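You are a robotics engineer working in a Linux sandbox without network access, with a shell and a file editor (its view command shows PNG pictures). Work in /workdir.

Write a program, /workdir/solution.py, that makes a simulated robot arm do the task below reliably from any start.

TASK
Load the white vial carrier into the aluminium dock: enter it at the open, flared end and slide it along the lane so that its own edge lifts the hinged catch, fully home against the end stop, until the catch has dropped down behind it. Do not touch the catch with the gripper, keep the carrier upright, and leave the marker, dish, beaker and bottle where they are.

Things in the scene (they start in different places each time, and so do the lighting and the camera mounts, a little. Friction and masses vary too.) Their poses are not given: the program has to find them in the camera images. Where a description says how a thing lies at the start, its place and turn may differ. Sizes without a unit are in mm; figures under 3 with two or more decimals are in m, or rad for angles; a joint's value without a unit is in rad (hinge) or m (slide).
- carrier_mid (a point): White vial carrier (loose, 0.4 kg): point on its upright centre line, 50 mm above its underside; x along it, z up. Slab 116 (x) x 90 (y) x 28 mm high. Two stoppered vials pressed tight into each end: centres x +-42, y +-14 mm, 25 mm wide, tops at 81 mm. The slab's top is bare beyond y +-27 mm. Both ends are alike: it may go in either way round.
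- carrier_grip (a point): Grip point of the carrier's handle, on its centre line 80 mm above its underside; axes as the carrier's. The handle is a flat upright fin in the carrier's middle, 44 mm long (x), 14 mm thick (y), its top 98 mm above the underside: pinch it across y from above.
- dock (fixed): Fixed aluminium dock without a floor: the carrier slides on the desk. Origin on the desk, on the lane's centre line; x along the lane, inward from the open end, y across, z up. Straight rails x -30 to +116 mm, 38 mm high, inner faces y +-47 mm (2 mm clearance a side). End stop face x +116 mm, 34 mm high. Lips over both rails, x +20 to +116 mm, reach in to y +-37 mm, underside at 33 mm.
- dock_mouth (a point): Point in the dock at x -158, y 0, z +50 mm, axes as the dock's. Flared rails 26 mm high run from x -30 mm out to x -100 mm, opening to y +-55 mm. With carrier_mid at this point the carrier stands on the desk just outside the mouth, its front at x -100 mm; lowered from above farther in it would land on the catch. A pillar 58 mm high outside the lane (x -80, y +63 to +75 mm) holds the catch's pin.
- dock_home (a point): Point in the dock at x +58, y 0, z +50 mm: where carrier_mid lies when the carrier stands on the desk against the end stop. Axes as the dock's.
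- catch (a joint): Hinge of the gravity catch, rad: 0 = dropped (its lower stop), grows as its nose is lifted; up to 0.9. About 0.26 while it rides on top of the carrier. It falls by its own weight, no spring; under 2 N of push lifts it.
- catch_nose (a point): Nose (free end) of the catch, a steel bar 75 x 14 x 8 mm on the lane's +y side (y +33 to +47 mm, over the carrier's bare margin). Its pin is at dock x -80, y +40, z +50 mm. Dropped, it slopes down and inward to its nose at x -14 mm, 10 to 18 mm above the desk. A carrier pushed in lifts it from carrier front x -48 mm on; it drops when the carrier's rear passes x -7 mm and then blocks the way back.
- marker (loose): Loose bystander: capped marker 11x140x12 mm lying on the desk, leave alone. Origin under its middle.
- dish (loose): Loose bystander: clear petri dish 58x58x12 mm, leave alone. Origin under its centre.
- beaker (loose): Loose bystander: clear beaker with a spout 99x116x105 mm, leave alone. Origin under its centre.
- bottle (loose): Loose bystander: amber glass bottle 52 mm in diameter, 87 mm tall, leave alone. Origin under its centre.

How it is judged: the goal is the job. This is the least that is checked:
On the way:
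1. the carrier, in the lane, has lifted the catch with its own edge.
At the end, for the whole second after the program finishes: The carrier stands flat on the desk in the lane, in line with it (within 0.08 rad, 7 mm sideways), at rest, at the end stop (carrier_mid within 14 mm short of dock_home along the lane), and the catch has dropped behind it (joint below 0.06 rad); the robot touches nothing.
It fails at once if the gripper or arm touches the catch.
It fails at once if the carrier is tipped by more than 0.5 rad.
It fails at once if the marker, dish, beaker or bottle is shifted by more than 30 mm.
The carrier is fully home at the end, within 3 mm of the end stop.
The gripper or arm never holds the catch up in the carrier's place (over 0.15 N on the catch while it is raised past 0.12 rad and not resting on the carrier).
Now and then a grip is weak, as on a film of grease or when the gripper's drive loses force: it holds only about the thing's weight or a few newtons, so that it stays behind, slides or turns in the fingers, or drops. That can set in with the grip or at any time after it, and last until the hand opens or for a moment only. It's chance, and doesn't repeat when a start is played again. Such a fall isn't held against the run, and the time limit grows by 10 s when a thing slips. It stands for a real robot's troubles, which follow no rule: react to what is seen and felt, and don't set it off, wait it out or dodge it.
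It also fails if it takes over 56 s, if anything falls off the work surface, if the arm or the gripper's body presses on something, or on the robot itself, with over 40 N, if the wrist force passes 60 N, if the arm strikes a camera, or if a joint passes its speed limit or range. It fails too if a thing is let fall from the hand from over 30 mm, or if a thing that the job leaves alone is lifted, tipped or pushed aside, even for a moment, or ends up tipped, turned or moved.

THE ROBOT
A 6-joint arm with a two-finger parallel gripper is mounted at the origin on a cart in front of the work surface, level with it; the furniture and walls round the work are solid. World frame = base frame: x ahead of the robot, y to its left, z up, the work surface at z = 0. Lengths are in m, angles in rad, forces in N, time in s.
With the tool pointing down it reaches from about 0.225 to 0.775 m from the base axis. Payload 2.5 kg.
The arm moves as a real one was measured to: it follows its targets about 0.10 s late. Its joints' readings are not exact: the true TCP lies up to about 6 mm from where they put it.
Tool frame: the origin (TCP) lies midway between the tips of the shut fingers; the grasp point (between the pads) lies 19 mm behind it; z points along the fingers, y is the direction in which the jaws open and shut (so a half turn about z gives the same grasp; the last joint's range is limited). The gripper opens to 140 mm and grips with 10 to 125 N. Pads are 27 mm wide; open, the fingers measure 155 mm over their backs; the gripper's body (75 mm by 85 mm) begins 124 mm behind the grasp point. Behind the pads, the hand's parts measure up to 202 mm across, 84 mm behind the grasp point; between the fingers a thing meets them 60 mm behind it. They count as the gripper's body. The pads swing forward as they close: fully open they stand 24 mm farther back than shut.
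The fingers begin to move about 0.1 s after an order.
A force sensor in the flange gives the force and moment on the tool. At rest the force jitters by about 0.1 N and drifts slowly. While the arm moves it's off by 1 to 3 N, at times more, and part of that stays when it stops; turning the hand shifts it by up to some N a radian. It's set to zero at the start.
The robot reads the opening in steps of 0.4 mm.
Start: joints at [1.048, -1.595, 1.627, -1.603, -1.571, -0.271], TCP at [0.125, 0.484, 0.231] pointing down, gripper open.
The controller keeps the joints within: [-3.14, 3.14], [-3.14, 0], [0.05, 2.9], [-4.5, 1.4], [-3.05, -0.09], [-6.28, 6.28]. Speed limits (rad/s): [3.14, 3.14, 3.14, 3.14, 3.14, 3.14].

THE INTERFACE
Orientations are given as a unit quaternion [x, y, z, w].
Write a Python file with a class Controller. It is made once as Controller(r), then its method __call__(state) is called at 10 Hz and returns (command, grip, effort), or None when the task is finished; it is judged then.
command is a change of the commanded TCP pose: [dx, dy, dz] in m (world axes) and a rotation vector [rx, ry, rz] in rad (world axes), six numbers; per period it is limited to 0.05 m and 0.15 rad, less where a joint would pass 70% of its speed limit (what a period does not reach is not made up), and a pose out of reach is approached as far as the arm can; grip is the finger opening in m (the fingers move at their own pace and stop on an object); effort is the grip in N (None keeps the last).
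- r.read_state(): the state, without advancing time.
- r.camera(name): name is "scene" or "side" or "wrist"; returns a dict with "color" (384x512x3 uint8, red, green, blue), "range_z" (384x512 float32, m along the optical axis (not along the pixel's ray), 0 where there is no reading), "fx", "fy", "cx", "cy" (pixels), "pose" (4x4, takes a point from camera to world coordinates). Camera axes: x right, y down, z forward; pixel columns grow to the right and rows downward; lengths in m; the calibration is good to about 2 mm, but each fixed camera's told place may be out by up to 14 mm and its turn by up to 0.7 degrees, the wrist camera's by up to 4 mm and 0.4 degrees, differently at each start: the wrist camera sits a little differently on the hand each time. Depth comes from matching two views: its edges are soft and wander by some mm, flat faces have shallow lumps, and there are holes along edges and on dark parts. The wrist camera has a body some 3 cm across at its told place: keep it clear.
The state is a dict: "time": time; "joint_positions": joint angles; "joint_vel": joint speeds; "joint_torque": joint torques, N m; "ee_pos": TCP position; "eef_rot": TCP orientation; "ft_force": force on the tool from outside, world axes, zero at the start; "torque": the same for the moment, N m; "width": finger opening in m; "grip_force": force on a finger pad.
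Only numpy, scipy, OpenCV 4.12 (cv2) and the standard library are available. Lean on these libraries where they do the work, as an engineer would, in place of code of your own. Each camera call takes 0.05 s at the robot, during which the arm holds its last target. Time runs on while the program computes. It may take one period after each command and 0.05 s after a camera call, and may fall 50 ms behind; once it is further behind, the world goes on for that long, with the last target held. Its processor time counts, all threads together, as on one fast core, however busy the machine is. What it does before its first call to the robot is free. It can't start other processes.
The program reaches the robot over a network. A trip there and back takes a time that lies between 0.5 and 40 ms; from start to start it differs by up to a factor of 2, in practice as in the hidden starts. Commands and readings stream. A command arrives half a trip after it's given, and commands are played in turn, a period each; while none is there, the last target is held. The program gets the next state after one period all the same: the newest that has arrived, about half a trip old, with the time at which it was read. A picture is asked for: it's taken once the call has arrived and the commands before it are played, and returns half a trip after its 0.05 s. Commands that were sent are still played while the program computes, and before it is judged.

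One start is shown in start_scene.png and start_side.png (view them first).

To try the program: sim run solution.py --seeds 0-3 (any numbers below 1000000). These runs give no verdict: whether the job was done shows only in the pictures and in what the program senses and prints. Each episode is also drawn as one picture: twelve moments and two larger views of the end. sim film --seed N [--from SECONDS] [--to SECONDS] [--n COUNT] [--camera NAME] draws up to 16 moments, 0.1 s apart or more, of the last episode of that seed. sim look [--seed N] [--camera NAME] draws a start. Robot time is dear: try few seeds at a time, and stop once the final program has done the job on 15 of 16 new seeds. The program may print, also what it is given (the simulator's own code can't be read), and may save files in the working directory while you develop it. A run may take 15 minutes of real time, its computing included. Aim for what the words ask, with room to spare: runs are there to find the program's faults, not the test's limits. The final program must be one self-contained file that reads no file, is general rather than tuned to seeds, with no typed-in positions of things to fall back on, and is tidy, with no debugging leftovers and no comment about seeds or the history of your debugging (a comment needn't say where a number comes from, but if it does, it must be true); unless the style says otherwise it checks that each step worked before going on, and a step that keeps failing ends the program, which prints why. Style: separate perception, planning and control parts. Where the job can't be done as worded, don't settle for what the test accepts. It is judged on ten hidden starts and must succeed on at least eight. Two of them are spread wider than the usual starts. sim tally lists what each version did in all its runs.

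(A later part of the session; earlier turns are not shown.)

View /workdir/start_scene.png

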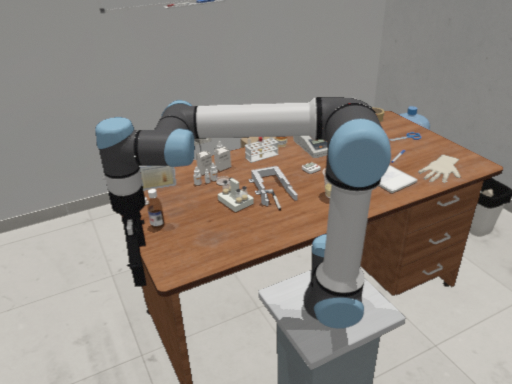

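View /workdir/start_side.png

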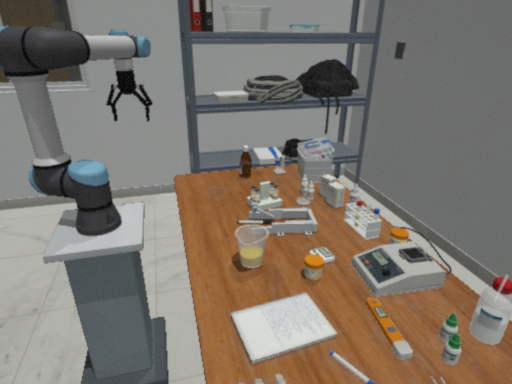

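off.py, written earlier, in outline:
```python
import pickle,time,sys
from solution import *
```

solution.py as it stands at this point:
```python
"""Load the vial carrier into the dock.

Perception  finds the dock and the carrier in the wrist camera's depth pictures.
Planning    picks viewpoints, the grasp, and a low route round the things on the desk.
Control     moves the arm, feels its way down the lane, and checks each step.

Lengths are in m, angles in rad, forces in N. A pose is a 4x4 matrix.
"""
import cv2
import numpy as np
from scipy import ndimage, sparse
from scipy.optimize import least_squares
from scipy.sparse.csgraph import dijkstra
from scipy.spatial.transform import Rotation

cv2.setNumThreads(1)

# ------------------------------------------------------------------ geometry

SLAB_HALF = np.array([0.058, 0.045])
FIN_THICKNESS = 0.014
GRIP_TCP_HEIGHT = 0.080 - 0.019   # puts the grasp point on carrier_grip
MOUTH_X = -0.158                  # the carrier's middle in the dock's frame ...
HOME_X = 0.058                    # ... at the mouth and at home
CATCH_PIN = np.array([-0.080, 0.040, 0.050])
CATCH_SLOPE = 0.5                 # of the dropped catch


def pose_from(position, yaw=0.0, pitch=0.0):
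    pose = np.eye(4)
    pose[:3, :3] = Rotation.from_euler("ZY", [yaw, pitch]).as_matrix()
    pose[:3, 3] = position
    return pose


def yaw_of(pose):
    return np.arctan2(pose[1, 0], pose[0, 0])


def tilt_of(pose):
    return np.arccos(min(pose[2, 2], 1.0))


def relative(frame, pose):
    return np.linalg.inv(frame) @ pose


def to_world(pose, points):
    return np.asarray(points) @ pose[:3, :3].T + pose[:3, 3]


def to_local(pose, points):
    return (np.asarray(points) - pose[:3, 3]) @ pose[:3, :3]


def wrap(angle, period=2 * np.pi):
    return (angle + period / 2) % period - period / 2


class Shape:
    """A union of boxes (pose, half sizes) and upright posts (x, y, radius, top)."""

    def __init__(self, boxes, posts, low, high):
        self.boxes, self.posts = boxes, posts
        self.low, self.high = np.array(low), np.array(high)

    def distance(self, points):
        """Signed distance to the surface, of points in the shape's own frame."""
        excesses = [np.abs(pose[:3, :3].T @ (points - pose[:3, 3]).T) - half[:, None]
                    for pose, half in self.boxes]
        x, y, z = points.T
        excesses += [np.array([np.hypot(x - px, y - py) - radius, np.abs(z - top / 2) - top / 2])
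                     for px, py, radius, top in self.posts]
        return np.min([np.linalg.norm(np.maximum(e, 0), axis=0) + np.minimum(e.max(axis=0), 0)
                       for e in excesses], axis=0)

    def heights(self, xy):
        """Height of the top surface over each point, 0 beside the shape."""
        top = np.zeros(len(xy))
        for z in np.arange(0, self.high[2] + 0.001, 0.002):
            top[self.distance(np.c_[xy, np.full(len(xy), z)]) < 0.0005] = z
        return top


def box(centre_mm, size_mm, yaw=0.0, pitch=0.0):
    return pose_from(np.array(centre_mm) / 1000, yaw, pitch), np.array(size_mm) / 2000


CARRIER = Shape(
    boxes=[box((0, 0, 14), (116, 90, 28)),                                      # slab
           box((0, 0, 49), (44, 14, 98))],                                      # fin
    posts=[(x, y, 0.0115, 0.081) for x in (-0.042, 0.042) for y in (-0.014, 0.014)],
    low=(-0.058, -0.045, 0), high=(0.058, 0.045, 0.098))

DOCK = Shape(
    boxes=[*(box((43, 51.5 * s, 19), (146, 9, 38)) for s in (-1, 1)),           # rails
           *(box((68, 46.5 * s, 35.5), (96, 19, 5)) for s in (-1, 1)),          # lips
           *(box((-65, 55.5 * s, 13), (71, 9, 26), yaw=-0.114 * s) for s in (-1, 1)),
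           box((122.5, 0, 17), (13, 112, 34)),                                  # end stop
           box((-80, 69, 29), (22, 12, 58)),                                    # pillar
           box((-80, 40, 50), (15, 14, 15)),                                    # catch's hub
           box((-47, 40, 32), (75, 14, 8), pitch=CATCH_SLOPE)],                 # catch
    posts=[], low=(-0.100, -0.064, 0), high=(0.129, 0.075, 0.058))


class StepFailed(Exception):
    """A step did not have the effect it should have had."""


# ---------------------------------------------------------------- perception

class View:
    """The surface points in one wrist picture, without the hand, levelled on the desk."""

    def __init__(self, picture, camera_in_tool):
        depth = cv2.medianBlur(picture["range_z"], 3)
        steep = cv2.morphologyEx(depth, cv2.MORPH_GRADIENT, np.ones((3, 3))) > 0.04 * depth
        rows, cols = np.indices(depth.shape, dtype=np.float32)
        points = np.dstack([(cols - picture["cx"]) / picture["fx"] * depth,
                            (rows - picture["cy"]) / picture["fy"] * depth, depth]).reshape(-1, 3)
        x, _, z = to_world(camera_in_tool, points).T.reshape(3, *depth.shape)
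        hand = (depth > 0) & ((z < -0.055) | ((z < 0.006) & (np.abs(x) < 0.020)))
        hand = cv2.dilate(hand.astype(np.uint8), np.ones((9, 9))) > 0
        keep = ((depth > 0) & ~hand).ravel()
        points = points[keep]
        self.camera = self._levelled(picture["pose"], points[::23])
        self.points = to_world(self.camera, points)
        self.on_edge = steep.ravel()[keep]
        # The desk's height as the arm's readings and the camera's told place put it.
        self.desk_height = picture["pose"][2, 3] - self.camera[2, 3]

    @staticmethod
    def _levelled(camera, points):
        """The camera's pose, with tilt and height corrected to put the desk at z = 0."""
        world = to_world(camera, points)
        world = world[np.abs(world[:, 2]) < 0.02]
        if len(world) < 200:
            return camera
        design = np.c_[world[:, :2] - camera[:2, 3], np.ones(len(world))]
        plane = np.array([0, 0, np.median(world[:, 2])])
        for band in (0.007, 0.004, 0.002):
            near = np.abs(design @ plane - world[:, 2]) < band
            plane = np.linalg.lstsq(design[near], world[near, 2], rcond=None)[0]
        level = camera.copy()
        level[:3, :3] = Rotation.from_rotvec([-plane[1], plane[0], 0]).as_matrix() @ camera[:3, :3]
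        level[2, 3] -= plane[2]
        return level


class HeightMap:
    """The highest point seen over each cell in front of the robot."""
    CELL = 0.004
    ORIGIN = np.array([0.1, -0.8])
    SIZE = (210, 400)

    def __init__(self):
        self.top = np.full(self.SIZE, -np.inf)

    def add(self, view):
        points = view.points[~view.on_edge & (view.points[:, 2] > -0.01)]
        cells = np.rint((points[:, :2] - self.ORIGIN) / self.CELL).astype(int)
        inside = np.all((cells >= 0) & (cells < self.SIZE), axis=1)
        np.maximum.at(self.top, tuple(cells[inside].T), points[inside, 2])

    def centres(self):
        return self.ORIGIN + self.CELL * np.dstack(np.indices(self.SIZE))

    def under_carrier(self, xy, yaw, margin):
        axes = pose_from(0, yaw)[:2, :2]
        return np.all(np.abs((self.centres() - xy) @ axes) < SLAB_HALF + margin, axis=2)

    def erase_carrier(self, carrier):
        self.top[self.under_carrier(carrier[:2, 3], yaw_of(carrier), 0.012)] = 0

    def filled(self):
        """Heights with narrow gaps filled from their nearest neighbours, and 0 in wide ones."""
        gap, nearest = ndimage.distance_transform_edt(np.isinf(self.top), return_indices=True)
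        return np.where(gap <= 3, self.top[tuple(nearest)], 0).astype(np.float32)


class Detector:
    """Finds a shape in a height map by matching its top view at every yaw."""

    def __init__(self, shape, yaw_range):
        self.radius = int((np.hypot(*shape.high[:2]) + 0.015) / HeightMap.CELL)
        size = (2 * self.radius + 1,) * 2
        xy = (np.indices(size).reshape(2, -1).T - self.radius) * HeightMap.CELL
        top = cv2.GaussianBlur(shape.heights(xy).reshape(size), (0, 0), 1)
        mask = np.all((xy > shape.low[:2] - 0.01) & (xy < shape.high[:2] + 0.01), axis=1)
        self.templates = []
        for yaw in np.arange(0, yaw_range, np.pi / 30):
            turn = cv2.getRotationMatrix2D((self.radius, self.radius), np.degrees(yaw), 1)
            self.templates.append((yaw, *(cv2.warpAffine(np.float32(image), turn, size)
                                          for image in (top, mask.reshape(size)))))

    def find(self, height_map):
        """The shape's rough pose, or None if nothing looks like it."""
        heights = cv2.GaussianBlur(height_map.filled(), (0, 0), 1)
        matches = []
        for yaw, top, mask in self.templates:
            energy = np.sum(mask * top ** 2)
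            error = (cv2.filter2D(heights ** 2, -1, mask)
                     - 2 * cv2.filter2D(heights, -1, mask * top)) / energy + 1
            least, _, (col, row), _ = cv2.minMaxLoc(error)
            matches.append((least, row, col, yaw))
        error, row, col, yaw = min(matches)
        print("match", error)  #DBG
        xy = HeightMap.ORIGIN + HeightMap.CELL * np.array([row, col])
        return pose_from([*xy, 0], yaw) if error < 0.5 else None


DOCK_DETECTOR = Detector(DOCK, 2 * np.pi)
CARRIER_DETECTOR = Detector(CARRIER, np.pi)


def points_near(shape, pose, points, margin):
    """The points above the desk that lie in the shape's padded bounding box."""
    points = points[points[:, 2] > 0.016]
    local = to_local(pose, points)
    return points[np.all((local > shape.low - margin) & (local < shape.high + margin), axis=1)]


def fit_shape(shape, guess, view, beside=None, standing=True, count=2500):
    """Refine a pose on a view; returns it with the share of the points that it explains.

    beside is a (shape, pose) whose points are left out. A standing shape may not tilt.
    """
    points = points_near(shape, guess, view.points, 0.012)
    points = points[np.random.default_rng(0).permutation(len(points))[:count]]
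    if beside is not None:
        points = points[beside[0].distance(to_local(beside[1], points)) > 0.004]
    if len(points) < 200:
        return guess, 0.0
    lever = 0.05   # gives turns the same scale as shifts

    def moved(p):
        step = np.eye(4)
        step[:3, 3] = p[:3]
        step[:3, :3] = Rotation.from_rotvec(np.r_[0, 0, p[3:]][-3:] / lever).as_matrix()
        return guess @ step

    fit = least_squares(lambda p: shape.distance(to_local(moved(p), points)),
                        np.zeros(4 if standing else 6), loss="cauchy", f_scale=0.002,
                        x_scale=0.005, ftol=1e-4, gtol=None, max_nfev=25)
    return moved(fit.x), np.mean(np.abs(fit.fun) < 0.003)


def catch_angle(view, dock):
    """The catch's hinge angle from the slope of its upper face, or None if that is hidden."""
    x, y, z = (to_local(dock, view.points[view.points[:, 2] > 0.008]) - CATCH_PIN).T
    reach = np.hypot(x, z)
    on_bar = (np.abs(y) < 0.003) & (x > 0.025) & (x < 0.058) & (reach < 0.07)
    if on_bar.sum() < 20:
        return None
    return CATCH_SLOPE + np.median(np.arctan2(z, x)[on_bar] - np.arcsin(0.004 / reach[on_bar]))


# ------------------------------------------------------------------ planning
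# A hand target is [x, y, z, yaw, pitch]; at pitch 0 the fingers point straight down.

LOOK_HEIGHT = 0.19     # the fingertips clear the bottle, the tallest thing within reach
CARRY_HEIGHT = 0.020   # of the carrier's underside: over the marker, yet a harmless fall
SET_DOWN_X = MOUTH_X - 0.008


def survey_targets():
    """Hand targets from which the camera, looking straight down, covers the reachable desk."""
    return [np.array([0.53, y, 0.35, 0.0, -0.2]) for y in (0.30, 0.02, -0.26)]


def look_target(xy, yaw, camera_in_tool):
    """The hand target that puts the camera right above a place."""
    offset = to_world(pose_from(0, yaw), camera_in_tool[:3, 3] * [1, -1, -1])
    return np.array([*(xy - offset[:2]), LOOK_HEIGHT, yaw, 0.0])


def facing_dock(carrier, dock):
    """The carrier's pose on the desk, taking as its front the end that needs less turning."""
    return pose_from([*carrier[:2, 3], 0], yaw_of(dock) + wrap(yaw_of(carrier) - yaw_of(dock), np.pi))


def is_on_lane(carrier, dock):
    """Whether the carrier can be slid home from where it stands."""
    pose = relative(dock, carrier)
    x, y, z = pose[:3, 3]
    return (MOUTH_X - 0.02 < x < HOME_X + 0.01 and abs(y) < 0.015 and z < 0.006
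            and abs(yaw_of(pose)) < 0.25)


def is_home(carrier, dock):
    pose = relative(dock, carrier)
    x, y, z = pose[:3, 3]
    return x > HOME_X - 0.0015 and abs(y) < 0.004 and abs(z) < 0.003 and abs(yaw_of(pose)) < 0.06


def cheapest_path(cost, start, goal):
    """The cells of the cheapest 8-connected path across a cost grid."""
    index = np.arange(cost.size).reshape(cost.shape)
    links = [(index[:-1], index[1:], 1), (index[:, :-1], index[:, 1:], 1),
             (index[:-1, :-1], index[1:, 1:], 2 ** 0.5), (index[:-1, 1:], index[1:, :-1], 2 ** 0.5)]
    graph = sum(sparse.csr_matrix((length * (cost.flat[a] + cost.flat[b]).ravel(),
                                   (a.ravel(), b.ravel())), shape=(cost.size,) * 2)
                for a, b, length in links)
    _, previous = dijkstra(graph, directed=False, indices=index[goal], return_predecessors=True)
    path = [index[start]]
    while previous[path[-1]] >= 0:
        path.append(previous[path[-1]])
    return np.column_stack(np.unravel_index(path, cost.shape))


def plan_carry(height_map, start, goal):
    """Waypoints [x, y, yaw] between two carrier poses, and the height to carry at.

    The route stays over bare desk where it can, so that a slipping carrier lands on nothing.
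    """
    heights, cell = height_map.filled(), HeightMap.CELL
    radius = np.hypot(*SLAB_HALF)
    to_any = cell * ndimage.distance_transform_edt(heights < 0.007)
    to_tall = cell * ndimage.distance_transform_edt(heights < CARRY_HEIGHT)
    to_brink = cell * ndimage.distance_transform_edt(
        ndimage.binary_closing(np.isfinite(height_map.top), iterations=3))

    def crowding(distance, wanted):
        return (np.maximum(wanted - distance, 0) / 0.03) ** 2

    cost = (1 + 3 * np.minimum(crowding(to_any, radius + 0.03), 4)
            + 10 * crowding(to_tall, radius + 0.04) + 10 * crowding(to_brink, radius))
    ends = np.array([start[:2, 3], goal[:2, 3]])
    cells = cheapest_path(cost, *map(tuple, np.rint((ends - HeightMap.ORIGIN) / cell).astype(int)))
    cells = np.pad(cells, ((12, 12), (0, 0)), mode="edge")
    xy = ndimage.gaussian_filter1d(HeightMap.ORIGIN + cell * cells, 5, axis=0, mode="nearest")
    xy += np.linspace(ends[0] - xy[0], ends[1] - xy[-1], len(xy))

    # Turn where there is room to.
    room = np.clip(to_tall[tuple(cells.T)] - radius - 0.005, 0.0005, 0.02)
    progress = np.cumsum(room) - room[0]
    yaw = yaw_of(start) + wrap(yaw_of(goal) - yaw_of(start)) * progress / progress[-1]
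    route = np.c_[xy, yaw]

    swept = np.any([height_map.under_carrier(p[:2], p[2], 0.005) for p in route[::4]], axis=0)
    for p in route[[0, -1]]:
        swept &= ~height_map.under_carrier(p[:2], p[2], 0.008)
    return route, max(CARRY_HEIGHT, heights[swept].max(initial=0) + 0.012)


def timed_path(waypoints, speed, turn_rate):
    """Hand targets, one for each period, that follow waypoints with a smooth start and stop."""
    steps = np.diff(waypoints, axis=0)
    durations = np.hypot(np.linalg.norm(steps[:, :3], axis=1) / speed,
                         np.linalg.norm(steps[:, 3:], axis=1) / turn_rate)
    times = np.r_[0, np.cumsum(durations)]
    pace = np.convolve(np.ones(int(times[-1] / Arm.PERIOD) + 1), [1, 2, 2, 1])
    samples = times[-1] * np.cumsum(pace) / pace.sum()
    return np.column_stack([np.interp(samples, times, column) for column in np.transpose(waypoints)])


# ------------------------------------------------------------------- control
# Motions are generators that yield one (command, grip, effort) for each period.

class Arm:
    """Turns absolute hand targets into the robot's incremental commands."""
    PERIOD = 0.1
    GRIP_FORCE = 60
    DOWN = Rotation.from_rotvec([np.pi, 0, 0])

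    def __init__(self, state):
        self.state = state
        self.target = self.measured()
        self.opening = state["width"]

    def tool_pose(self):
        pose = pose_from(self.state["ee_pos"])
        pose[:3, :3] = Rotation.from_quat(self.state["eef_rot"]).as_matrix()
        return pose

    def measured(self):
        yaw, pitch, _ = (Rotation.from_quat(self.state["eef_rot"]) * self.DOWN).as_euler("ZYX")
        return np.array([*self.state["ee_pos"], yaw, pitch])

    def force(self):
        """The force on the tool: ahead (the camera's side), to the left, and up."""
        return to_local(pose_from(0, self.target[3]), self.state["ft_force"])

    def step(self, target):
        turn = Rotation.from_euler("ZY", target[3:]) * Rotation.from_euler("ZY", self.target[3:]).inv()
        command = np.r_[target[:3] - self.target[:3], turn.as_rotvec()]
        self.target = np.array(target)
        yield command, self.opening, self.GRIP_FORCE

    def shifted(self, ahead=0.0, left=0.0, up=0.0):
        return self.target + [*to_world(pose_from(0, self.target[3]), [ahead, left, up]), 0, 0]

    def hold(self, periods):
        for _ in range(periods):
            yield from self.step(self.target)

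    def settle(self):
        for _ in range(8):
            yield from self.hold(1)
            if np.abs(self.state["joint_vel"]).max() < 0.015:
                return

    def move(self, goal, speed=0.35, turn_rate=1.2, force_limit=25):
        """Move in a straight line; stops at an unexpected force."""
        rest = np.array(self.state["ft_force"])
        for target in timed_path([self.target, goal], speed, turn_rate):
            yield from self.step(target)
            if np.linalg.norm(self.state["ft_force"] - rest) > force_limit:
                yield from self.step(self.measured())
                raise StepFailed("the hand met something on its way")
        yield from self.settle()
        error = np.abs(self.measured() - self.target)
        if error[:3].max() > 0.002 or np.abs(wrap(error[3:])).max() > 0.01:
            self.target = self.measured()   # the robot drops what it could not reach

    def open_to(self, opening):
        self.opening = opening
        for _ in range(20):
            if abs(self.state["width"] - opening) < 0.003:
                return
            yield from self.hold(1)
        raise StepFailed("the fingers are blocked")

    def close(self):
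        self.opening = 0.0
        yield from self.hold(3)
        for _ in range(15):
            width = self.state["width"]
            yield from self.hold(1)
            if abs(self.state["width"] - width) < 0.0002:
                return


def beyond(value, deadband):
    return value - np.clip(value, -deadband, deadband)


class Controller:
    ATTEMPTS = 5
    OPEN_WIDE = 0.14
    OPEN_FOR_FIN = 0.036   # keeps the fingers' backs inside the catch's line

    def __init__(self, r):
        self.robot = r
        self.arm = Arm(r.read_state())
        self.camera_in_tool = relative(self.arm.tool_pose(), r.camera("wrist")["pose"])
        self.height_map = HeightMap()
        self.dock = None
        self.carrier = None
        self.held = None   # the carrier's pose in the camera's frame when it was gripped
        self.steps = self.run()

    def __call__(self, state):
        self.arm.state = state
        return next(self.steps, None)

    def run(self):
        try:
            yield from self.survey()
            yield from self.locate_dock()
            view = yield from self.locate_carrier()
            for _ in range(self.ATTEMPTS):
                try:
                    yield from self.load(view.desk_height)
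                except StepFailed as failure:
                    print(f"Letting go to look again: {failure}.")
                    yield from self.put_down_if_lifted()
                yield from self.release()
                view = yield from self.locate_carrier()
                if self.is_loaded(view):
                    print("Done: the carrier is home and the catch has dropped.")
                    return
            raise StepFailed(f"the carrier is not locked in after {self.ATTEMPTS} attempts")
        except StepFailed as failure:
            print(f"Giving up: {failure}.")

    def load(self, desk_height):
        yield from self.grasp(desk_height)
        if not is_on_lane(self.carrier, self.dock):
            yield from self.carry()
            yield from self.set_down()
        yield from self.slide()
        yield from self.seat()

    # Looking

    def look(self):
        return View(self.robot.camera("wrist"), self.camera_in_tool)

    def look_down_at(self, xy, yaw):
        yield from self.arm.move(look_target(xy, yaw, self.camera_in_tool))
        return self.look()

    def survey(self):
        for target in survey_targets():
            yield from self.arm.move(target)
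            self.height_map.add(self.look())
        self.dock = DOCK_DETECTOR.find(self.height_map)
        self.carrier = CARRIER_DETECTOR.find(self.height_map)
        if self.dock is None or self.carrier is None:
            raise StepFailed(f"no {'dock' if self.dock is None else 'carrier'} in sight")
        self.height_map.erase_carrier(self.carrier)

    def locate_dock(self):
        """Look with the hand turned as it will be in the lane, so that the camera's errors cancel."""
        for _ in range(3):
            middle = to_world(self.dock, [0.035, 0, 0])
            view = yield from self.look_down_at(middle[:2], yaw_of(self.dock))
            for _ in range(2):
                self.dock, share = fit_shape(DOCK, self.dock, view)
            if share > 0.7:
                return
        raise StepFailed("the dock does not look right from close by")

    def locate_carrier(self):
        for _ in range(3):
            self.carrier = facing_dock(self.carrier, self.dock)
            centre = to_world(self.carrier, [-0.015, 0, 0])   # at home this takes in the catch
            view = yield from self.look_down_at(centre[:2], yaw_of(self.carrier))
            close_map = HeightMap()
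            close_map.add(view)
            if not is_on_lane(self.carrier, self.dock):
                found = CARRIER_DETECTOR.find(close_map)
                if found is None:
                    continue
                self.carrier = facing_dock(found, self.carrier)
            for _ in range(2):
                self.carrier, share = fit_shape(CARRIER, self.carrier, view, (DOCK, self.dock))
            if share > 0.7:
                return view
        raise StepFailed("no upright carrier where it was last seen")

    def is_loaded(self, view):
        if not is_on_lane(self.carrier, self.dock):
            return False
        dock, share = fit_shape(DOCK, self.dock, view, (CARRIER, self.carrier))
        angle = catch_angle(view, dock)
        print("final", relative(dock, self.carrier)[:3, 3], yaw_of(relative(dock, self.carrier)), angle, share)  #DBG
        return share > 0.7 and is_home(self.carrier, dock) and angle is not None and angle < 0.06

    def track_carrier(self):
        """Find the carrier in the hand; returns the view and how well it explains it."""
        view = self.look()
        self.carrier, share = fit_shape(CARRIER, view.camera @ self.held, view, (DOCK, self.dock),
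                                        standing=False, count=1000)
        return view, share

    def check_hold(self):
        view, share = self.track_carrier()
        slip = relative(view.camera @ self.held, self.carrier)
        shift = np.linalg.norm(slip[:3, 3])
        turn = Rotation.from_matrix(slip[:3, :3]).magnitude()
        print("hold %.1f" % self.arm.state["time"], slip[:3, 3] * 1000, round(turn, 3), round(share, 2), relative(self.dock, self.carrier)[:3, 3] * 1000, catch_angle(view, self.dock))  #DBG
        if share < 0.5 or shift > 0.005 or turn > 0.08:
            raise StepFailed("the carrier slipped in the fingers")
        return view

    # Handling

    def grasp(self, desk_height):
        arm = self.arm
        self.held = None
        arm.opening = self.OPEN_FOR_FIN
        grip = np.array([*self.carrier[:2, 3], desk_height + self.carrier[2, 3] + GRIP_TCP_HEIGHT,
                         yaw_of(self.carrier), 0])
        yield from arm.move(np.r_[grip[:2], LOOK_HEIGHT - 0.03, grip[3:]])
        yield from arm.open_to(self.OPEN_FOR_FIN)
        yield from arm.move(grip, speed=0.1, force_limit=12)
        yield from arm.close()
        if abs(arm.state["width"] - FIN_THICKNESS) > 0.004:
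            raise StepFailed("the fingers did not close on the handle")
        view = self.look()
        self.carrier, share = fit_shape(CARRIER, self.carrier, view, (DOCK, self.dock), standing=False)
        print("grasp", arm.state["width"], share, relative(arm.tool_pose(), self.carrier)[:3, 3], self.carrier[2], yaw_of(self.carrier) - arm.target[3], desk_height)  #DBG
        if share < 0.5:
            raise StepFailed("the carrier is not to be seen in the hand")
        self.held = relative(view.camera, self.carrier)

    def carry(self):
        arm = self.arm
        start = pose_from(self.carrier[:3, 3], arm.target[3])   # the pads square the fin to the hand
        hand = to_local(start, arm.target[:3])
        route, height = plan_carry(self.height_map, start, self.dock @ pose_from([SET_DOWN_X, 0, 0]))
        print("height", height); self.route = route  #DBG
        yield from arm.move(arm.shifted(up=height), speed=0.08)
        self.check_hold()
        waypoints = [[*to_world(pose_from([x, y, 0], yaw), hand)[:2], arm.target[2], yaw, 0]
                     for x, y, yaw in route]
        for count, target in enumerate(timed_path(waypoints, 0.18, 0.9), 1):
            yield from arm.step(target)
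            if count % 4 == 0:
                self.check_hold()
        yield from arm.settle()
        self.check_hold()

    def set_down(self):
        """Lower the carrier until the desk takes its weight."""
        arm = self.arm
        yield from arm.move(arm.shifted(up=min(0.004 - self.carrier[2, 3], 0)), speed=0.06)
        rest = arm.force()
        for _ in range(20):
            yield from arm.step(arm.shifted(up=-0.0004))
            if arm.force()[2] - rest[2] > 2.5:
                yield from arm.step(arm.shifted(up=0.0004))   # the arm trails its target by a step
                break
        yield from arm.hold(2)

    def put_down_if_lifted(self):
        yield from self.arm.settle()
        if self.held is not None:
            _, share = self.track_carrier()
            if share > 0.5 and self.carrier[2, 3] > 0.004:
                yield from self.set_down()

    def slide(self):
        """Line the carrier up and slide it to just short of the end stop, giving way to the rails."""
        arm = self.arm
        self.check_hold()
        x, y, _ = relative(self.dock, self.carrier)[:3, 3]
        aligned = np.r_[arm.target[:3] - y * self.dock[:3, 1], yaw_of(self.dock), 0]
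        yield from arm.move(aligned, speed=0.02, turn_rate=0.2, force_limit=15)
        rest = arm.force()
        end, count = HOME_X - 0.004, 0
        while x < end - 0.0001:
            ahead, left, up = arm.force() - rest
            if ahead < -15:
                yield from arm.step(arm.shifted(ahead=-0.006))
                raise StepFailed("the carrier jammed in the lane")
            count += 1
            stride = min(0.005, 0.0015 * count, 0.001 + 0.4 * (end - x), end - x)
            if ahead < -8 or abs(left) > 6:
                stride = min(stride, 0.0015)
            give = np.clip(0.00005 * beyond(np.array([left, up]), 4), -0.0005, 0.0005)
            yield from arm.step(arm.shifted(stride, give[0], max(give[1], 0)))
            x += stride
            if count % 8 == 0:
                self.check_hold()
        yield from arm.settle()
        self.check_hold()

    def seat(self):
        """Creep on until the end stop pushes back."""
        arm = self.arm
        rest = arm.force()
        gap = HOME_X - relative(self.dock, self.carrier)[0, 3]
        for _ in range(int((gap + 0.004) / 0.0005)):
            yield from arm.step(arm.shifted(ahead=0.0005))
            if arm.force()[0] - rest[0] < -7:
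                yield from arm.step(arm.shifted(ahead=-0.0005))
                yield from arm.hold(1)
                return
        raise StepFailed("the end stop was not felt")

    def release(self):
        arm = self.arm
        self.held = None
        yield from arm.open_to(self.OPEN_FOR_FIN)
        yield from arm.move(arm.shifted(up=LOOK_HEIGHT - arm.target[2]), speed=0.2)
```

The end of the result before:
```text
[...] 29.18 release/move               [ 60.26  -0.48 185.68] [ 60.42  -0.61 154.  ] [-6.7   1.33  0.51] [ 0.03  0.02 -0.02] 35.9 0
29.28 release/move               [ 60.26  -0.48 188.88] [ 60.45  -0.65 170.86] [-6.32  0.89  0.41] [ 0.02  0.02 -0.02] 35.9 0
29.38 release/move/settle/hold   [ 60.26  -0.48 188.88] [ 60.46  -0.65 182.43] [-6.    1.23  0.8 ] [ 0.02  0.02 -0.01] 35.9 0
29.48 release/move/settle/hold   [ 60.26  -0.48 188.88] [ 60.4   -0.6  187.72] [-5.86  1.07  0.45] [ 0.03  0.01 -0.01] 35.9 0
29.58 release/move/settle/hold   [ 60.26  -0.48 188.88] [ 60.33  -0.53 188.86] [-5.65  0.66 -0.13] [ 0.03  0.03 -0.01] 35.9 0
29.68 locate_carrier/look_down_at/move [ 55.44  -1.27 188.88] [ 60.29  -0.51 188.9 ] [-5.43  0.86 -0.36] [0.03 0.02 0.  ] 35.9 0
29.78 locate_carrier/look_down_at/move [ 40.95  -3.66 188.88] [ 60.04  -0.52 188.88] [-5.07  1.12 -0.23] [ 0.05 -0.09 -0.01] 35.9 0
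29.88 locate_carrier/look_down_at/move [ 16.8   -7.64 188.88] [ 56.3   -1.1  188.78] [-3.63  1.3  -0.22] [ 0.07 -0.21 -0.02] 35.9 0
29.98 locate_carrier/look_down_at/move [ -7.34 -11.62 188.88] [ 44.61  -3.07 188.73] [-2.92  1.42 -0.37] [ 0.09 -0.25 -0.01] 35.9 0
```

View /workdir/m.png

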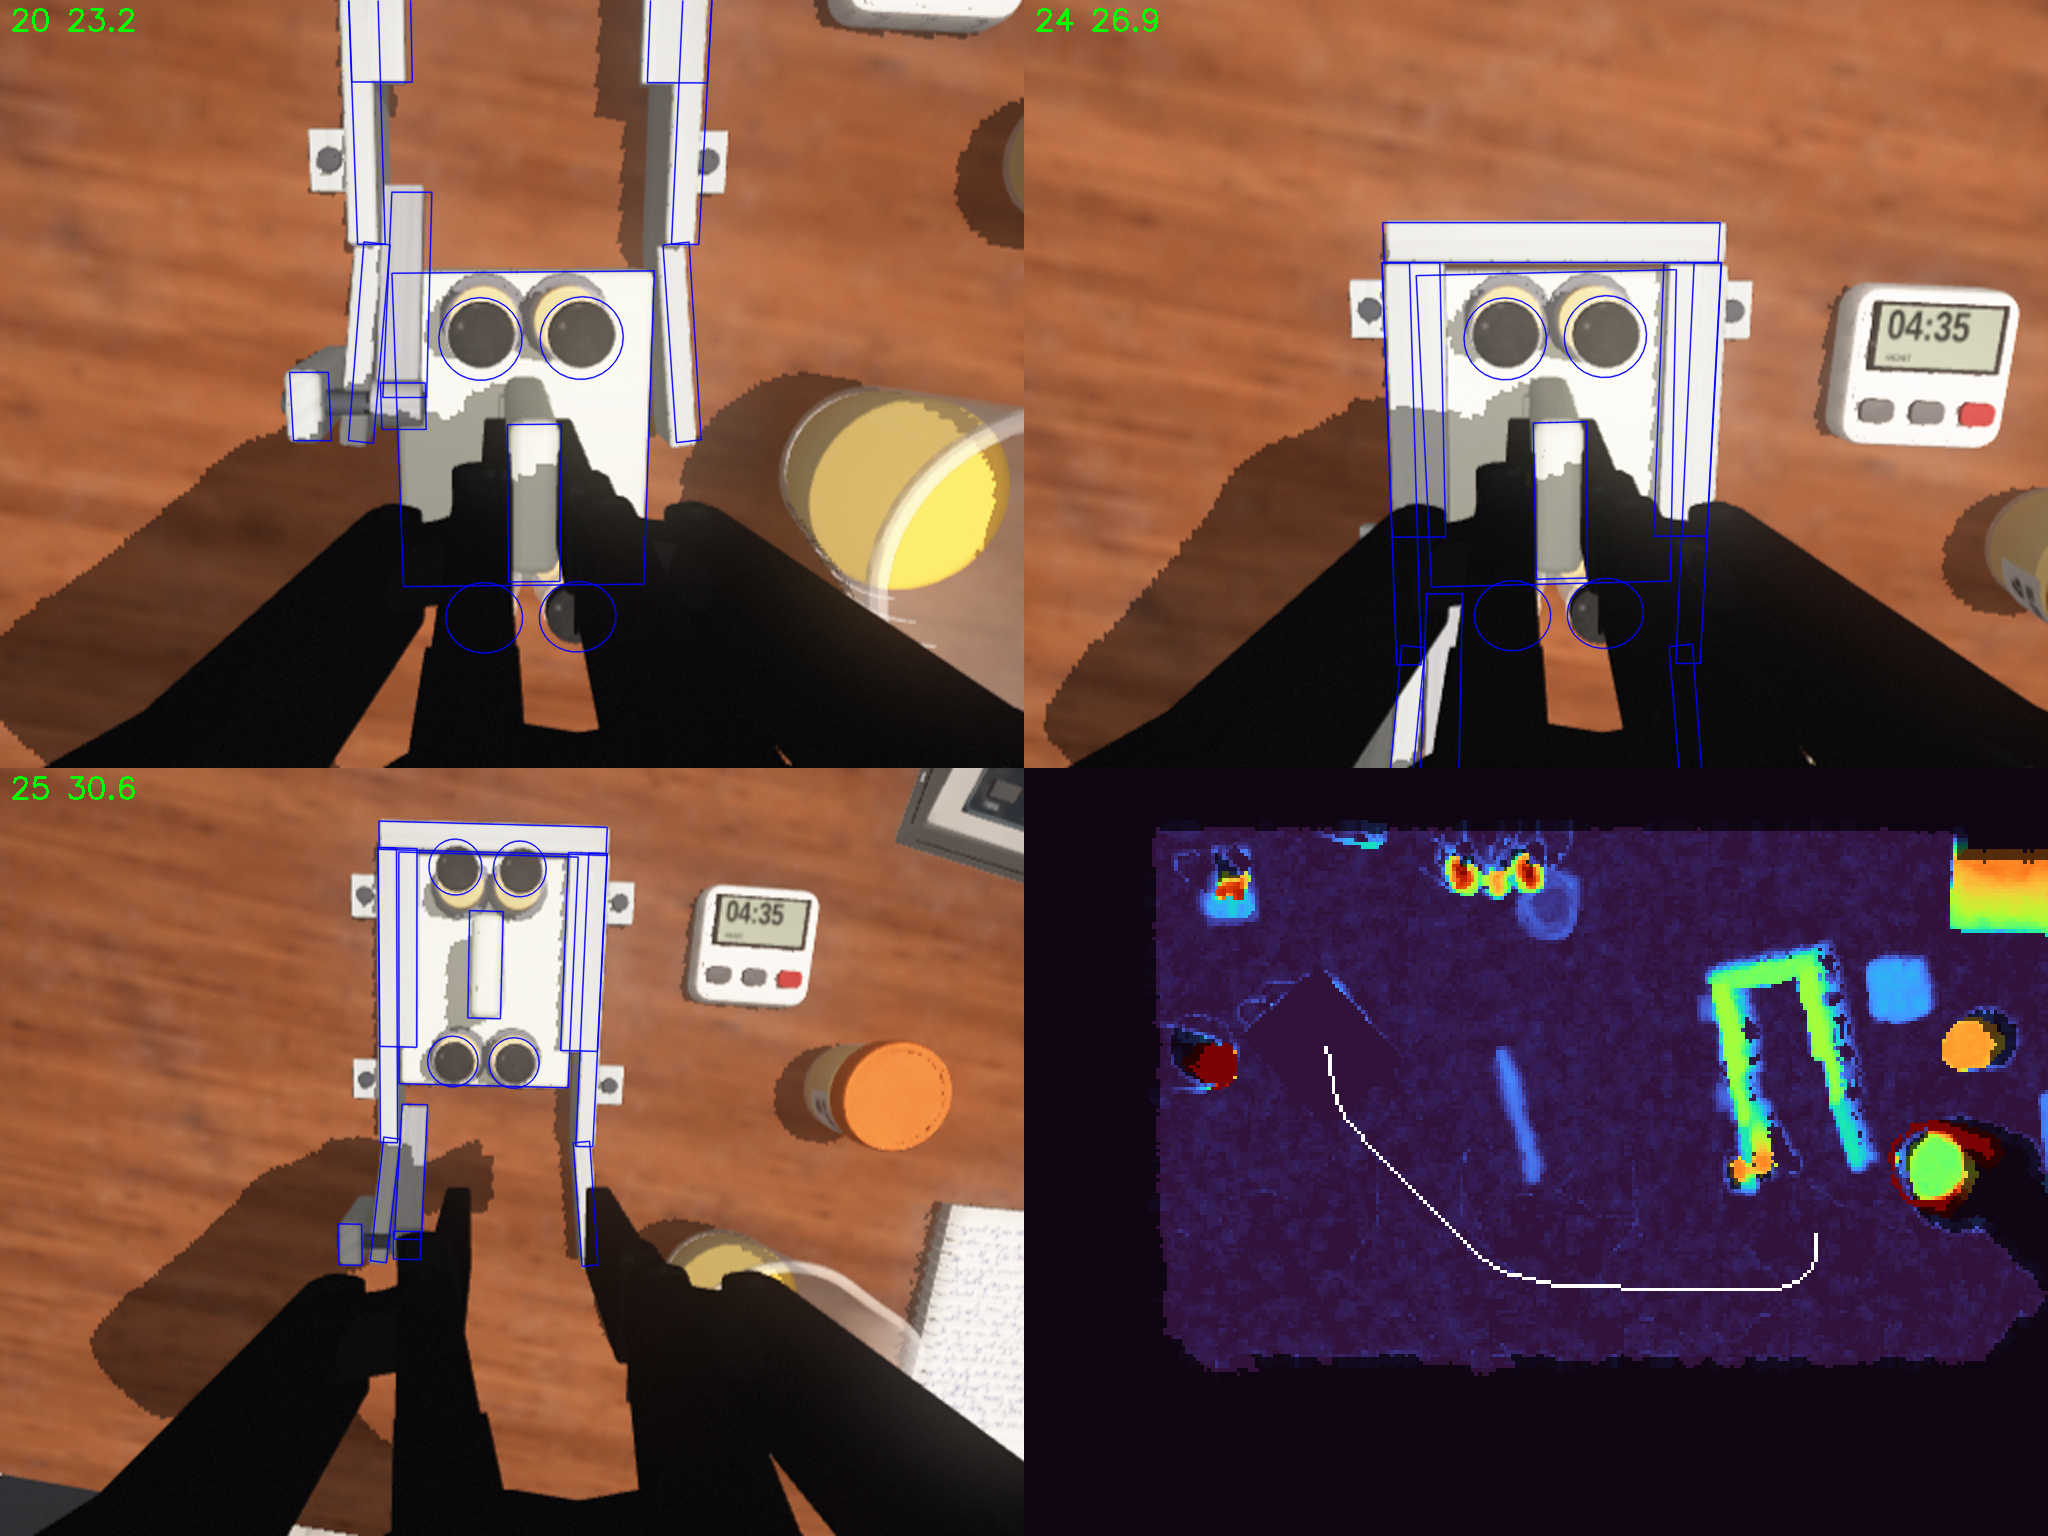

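```bash
cd /workdir; cat > ed.py <<'E'
s=open('solution.py').read()
def rep(a,b):
    global s
    assert s.count(a)==1,a
    s=s.replace(a,b)
rep('''    """The highest point seen over each cell in front of the robot."""''','''    """Heights over a grid of cells in front of the robot; -inf where nothing was seen."""''')
rep('''        self.top = np.full(self.SIZE, -np.inf)
''','''        self.top = np.full(self.SIZE, -np.inf)        # highest in any view: for keeping clear
        self.overhead = np.full(self.SIZE, -np.inf)   # from the nearest view: for recognising
        self.nearest = np.full(self.SIZE, np.inf)
''')
rep('''        np.maximum.at(self.top, tuple(cells[inside].T), points[inside, 2])
''','''        seen = np.full(self.SIZE, -np.inf)
        np.maximum.at(seen, tuple(cells[inside].T), points[inside, 2])
        distance = np.linalg.norm(self.centres() - view.camera[:2, 3], axis=2)
        better = np.isfinite(seen) & (distance < self.nearest)
        self.overhead[better], self.nearest[better] = seen[better], distance[better]
        self.top = np.maximum(self.top, seen)
''')
rep('''        self.top[self.under_carrier(carrier[:2, 3], yaw_of(carrier), 0.012)] = 0

    def filled(self):
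        """Heights with narrow gaps filled from their nearest neighbours, and 0 in wide ones."""
        gap, nearest = ndimage.distance_transform_edt(np.isinf(self.top), return_indices=True)
        return np.where(gap <= 3, self.top[tuple(nearest)], 0).astype(np.float32)
''','''        """Take the carrier, and the low blur round its edges, out of the obstacles."""
        xy, yaw = carrier[:2, 3], yaw_of(carrier)
        self.top[self.under_carrier(xy, yaw, 0.012)] = 0
        self.top[self.under_carrier(xy, yaw, 0.024) & (self.top < 0.035)] = 0

    def is_bare_under(self, carrier):
        return np.sum(self.top[self.under_carrier(carrier[:2, 3], yaw_of(carrier), 0)] > 0.008) < 6


def filled(heights):
    """Heights with narrow gaps filled from their nearest neighbours, and 0 in wide ones."""
    gap, nearest = ndimage.distance_transform_edt(np.isinf(heights), return_indices=True)
    return np.where(gap <= 3, heights[tuple(nearest)], 0).astype(np.float32)
''')
rep('''        heights = cv2.GaussianBlur(height_map.filled(), (0, 0), 1)
''','''        col0, row0, cols, rows = cv2.boundingRect(np.uint8(np.isfinite(height_map.overhead)))
        if rows == 0:
            return None
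        heights = filled(height_map.overhead[row0:row0 + rows, col0:col0 + cols])
        heights = cv2.GaussianBlur(heights, (0, 0), 1)
''')
rep('''            error = (cv2.filter2D(heights ** 2, -1, mask)
                     - 2 * cv2.filter2D(heights, -1, mask * top)) / energy + 1
            least, _, (col, row), _ = cv2.minMaxLoc(error)
            matches.append((least, row, col, yaw))
        error, row, col, yaw = min(matches)
        print("match", error)  #DBG''','''            error = (cv2.filter2D(heights ** 2, -1, mask, borderType=cv2.BORDER_CONSTANT)
                     - 2 * cv2.filter2D(heights, -1, mask * top, borderType=cv2.BORDER_CONSTANT))
            least, _, (col, row), _ = cv2.minMaxLoc(error / energy + 1)
            matches.append((least, row0 + row, col0 + col, yaw))
        error, row, col, yaw = min(matches)
        print("match %.2f next %.2f" % (error, min([m[0] for m in matches if abs(wrap(m[3] - yaw, len(matches) * np.pi / 30)) > 0.6])))  #DBG''')
rep("heights, cell = height_map.filled(),","heights, cell = filled(height_map.top),")
rep('''def survey_targets():
    """Hand targets from which the camera, looking straight down, covers the reachable desk."""
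    return [np.array([0.53, y, 0.35, 0.0, -0.2]) for y in (0.30, 0.02, -0.26)]
''','''def survey_sweeps():
    """Hand targets for looking straight down on the reachable desk: its middle, then its rim."""
    sweeps = ([(0.53, 0.30), (0.53, 0.02), (0.53, -0.26)],
              [(0.48, -0.46), (0.64, -0.12), (0.64, 0.18)])
    return [[np.array([x, y, 0.35, 0.0, -0.2]) for x, y in sweep] for sweep in sweeps]
''')
rep('''        for target in survey_targets():
            yield from self.arm.move(target)
            self.height_map.add(self.look())
        self.dock = DOCK_DETECTOR.find(self.height_map)
        self.carrier = CARRIER_DETECTOR.find(self.height_map)
        if self.dock is None or self.carrier is None:
            raise StepFailed(f"no {'dock' if self.dock is None else 'carrier'} in sight")
        self.height_map.erase_carrier(self.carrier)
''','''        for sweep in survey_sweeps():
            for target in sweep:
                yield from self.arm.move(target)
                self.height_map.add(self.look())
            self.dock = DOCK_DETECTOR.find(self.height_map)
            self.carrier = CARRIER_DETECTOR.find(self.height_map)
            if self.dock is not None and self.carrier is not None:
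                self.height_map.erase_carrier(self.carrier)
                return
        raise StepFailed(f"no {'dock' if self.dock is None else 'carrier'} in sight")
''')
rep("def move(self, goal, speed=0.35,","def move(self, goal, speed=0.45,")
rep('''        for target in timed_path([self.target, goal], speed, turn_rate):''','''        goal = np.r_[goal[:3], self.target[3] + wrap(goal[3] - self.target[3]), goal[4]]
        for target in timed_path([self.target, goal], speed, turn_rate):''')
rep('''    def close(self):''','''    def grips_firmly(self):
        return (abs(self.state["width"] - FIN_THICKNESS) < 0.004
                and self.state["grip_force"] > self.GRIP_FORCE / 2)

    def close(self):''')
rep('''    OPEN_WIDE = 0.14
    OPEN_FOR_FIN = 0.036   # keeps the fingers' backs inside the catch's line
''','''    OPEN_ON_DESK = 0.040
    OPEN_IN_LANE = 0.028   # keeps the fingers' backs well inside the catch's line
''')
rep('''        self.steps = self.run()''','''        self.side_error = 0.0   # how far left of the jaws' middle the camera sees a gripped fin
        self.steps = self.run()''')
rep('''            for _ in range(self.ATTEMPTS):
                try:
                    yield from self.load(view.desk_height)
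''','''            times_seated = 0
            for _ in range(self.ATTEMPTS):
                try:
                    yield from self.load(view.desk_height)
                    times_seated += 1
''')
rep('''                    return
            raise StepFailed(f"the carrier is not locked''','''                    return
                if times_seated == 2:
                    raise StepFailed("pushed against a stop twice, but it does not look locked in")
            raise StepFailed(f"the carrier is not locked''')
rep('''            if not is_on_lane(self.carrier, self.dock):
                found = CARRIER_DETECTOR.find(close_map)
                if found is None:
                    continue
                self.carrier = facing_dock(found, self.carrier)
''','''            found = CARRIER_DETECTOR.find(close_map)
            if found is not None:
                self.carrier = facing_like(found, self.carrier)
''')
s=s.replace("facing_dock(self.carrier","facing_like(self.carrier")
rep('''def facing_dock(carrier, dock):
    """The carrier's pose on the desk, taking as its front the end that needs less turning."""
    return pose_from([*carrier[:2, 3], 0], yaw_of(dock) + wrap(yaw_of(carrier) - yaw_of(dock), np.pi))
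''','''def facing_like(carrier, other):
    """The carrier's pose on the desk, taking as its front the end nearer to another pose's yaw."""
    yaw = yaw_of(other) + wrap(yaw_of(carrier) - yaw_of(other), np.pi)
    return pose_from([*carrier[:2, 3], 0], yaw)
''')
i=s.index("    def check_hold(self):");j=s.index("    # Handling")
s=s[:i]+'''    def has_slipped(self):
        view, share = self.track_carrier()
        slip = relative(view.camera @ self.held, self.carrier)
        shift = np.linalg.norm(slip[:3, 3])
        turn = Rotation.from_matrix(slip[:3, :3]).magnitude()
        self.cmax = max(getattr(self, "cmax", 0), (catch_angle(view, self.dock) or 0) if -0.1 < relative(self.dock, self.carrier)[0, 3] < 0 and is_on_lane(self.carrier, self.dock) else 0)  #DBG
        if shift > 0.002 or turn > 0.04 or share < 0.75: print("hold %.1f" % self.arm.state["time"], slip[:3, 3] * 1000, round(turn, 3), round(share, 2), relative(self.dock, self.carrier)[:3, 3] * 1000, self.arm.state["grip_force"])  #DBG
        return share < 0.5 or shift > 0.005 or turn > 0.08

    def check_hold(self):
        if self.has_slipped():
            raise StepFailed("the carrier slipped in the fingers")

'''+s[j:]
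rep('''        arm.opening = self.OPEN_FOR_FIN
        grip = np.array([*self.carrier[:2, 3], desk_height + self.carrier[2, 3] + GRIP_TCP_HEIGHT,
                         yaw_of(self.carrier), 0])
        yield from arm.move(np.r_[grip[:2], LOOK_HEIGHT - 0.03, grip[3:]])
        yield from arm.open_to(self.OPEN_FOR_FIN)
''','''        on_lane = is_on_lane(self.carrier, self.dock)
        arm.opening = self.OPEN_IN_LANE if on_lane else self.OPEN_ON_DESK
        grip = np.r_[to_world(self.carrier, [0, -self.side_error, desk_height + GRIP_TCP_HEIGHT]),
                     yaw_of(self.carrier), 0]
        yield from arm.move(np.r_[grip[:2], LOOK_HEIGHT, grip[3:]])
        yield from arm.open_to(arm.opening)
''')
rep('''        self.held = relative(view.camera, self.carrier)
''','''        self.held = relative(view.camera, self.carrier)
        self.side_error = -to_local(self.carrier, arm.target[:3])[1]
''')
rep('''            if count % 4 == 0:
                self.check_hold()
''','''            if (count % 4 == 0 or not arm.grips_firmly()) and self.has_slipped():
                # One that still hangs in the fingers is first taken on to bare desk.
                if self.carrier[2, 3] < height - 0.008 or self.height_map.is_bare_under(self.carrier):
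                    raise StepFailed("the carrier slipped on the way")
''')
rep("if count % 8 == 0:","if count % 5 == 0 or not arm.grips_firmly():")
rep("yield from arm.open_to(self.OPEN_FOR_FIN)","yield from arm.open_to(self.OPEN_IN_LANE)")
rep('''def tilt_of(pose):
    return np.arccos(min(pose[2, 2], 1.0))


''','')
rep("angle, share)  #DBG","angle, share, 'lifted', getattr(self, 'cmax', 0))  #DBG")
open('solution.py','w').write(s)
E
python3 ed.py; sed -i 's/H.filled()/filled(H.top)/' pv.py off.py
python3 - <<'E'
from off import *
d=pickle.load(open('data/r_588_255.pkl','rb'));H=HeightMap()
for p in d['pics'][:3]: H.add(View(p[1],d['cit']))
DOCK_DETECTOR.find(H);C=CARRIER_DETECTOR.find(H)
H.overhead[H.under_carrier(C[:2,3],yaw_of(C),.02)]=0;H.overhead[H.under_carrier(d['dock'][:2,3],yaw_of(d['dock']),.08)]=0
print('absent');DOCK_DETECTOR.find(H);CARRIER_DETECTOR.find(H)
H=HeightMap();H.add(View(d['pics'][-1][1],d['cit']));t=time.time();print(relative(d['dock'],CARRIER_DETECTOR.find(H)),time.time()-t)
E
cat solution.py tail.py > dev.py; sim run dev.py --seeds 2-5
```

```text
match 0.18 next 0.63
match 0.03 next 0.27
absent
match 0.66 next 0.68
match 0.27 next 0.37
match 0.20 next 0.32
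[[ 1.     -0.0045  0.      0.057 ]
 [ 0.0045  1.      0.      0.0037]
 [ 0.      0.      1.     -0.0011]
 [ 0.      0.      0.      1.    ]] 0.05624556541442871
seed 2: ran (30.64 s, 0.69 s of it while the program computed)
  peaks (forces smoothed over 0.04 s; joint_speed as a share of its limit): {'wrist_N': 14.38, 'joint_speed': 0.28}
  printed:
    match 0.20 next 0.64
    match 0.04 next 0.28
    match 0.04 next 0.31
    grasp 0.012474 0.9728 [-0.0003 -0.0003  0.0509] [0.0027 0.0017 1.     0.0014] 0.009405770188156914 -0.010407212175489178
    height 0.02
    match 0.22 next 0.35
    final [0.058  0.0022 0.0004] -0.002824740916940794 0.002781799312119082 0.9250681198910081 lifted 0.25763603723307377
    Done: the carrier is home and the catch has dropped.
    data/r_592_168.pkl (array([0.5929, 0.1689]), np.float64(-0.13906957582230828))
seed 3: ran (29.93 s, 0.71 s of it while the program computed)
  peaks (forces smoothed over 0.04 s; joint_speed as a share of its limit): {'wrist_N': 11.64, 'joint_speed': 0.28}
  printed:
    match 0.21 next 0.61
    match 0.08 next 0.25
    match 0.03 next 0.32
    grasp 0.012096 0.9732 [-0.0007  0.0016  0.0566] [0.0022 0.0033 1.     0.0011] 0.020575032815418115 -0.004605396120616501
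    height 0.02
    match 0.21 next 0.33
    final [0.0577 0.0019 0.0003] 0.008098222719665708 -0.003839830897510055 0.9307909604519774 lifted 0.2603827136448439
    Done: the carrier is home and the catch has dropped.
    data/r_624_200.pkl (array([ 0.6245, -0.2008]), np.float64(0.05030095716103653))
seed 4: stopped at 21.12 s: the force at the wrist passed 60 N (21.12 s, 0.56 s of it while the program computed)
  peaks (forces smoothed over 0.04 s; joint_speed as a share of its limit): {'wrist_N': 61.0, 'joint_speed': 0.39}
  printed:
    match 0.20 next 0.61
    match 0.05 next 0.25
    match 0.03 next 0.33
    grasp 0.012474 0.9756 [-0.0009 -0.0005  0.0532] [0.0036 0.0025 1.     0.0009] 0.01628246384363219 -0.008036977662475464
    height 0.02
seed 5: ran (31.12 s, 0.69 s of it while the program computed)
  peaks (forces smoothed over 0.04 s; joint_speed as a share of its limit): {'wrist_N': 12.44, 'joint_speed': 0.41}
  printed:
    match 0.12 next 0.58
    match 0.06 next 0.25
    match 0.03 next 0.30
    grasp 0.012474 0.968 [-0.      0.0025  0.0537] [0.0012 0.0003 1.     0.0012] 0.01816941751826917 -0.007437855667342619
    height 0.02
    match 0.21 next 0.35
    final [0.058  0.0023 0.0002] -0.0021822863560625972 0.004692951747481522 0.9407665505226481 lifted 0.26696480330751515
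    Done: the carrier is home and the catch has dropped.
    data/r_556_206.pkl (array([0.556 , 0.2069]), np.float64(0.10026635547994929))
seed 2 drawn, picture: /workdir/pics/film_7_2.png
seed 3 drawn, picture: /workdir/pics/film_7_3.png
seed 4 drawn, picture: /workdir/pics/film_7_4.png
seed 5 drawn, picture: /workdir/pics/film_7_5.png
4 run
```

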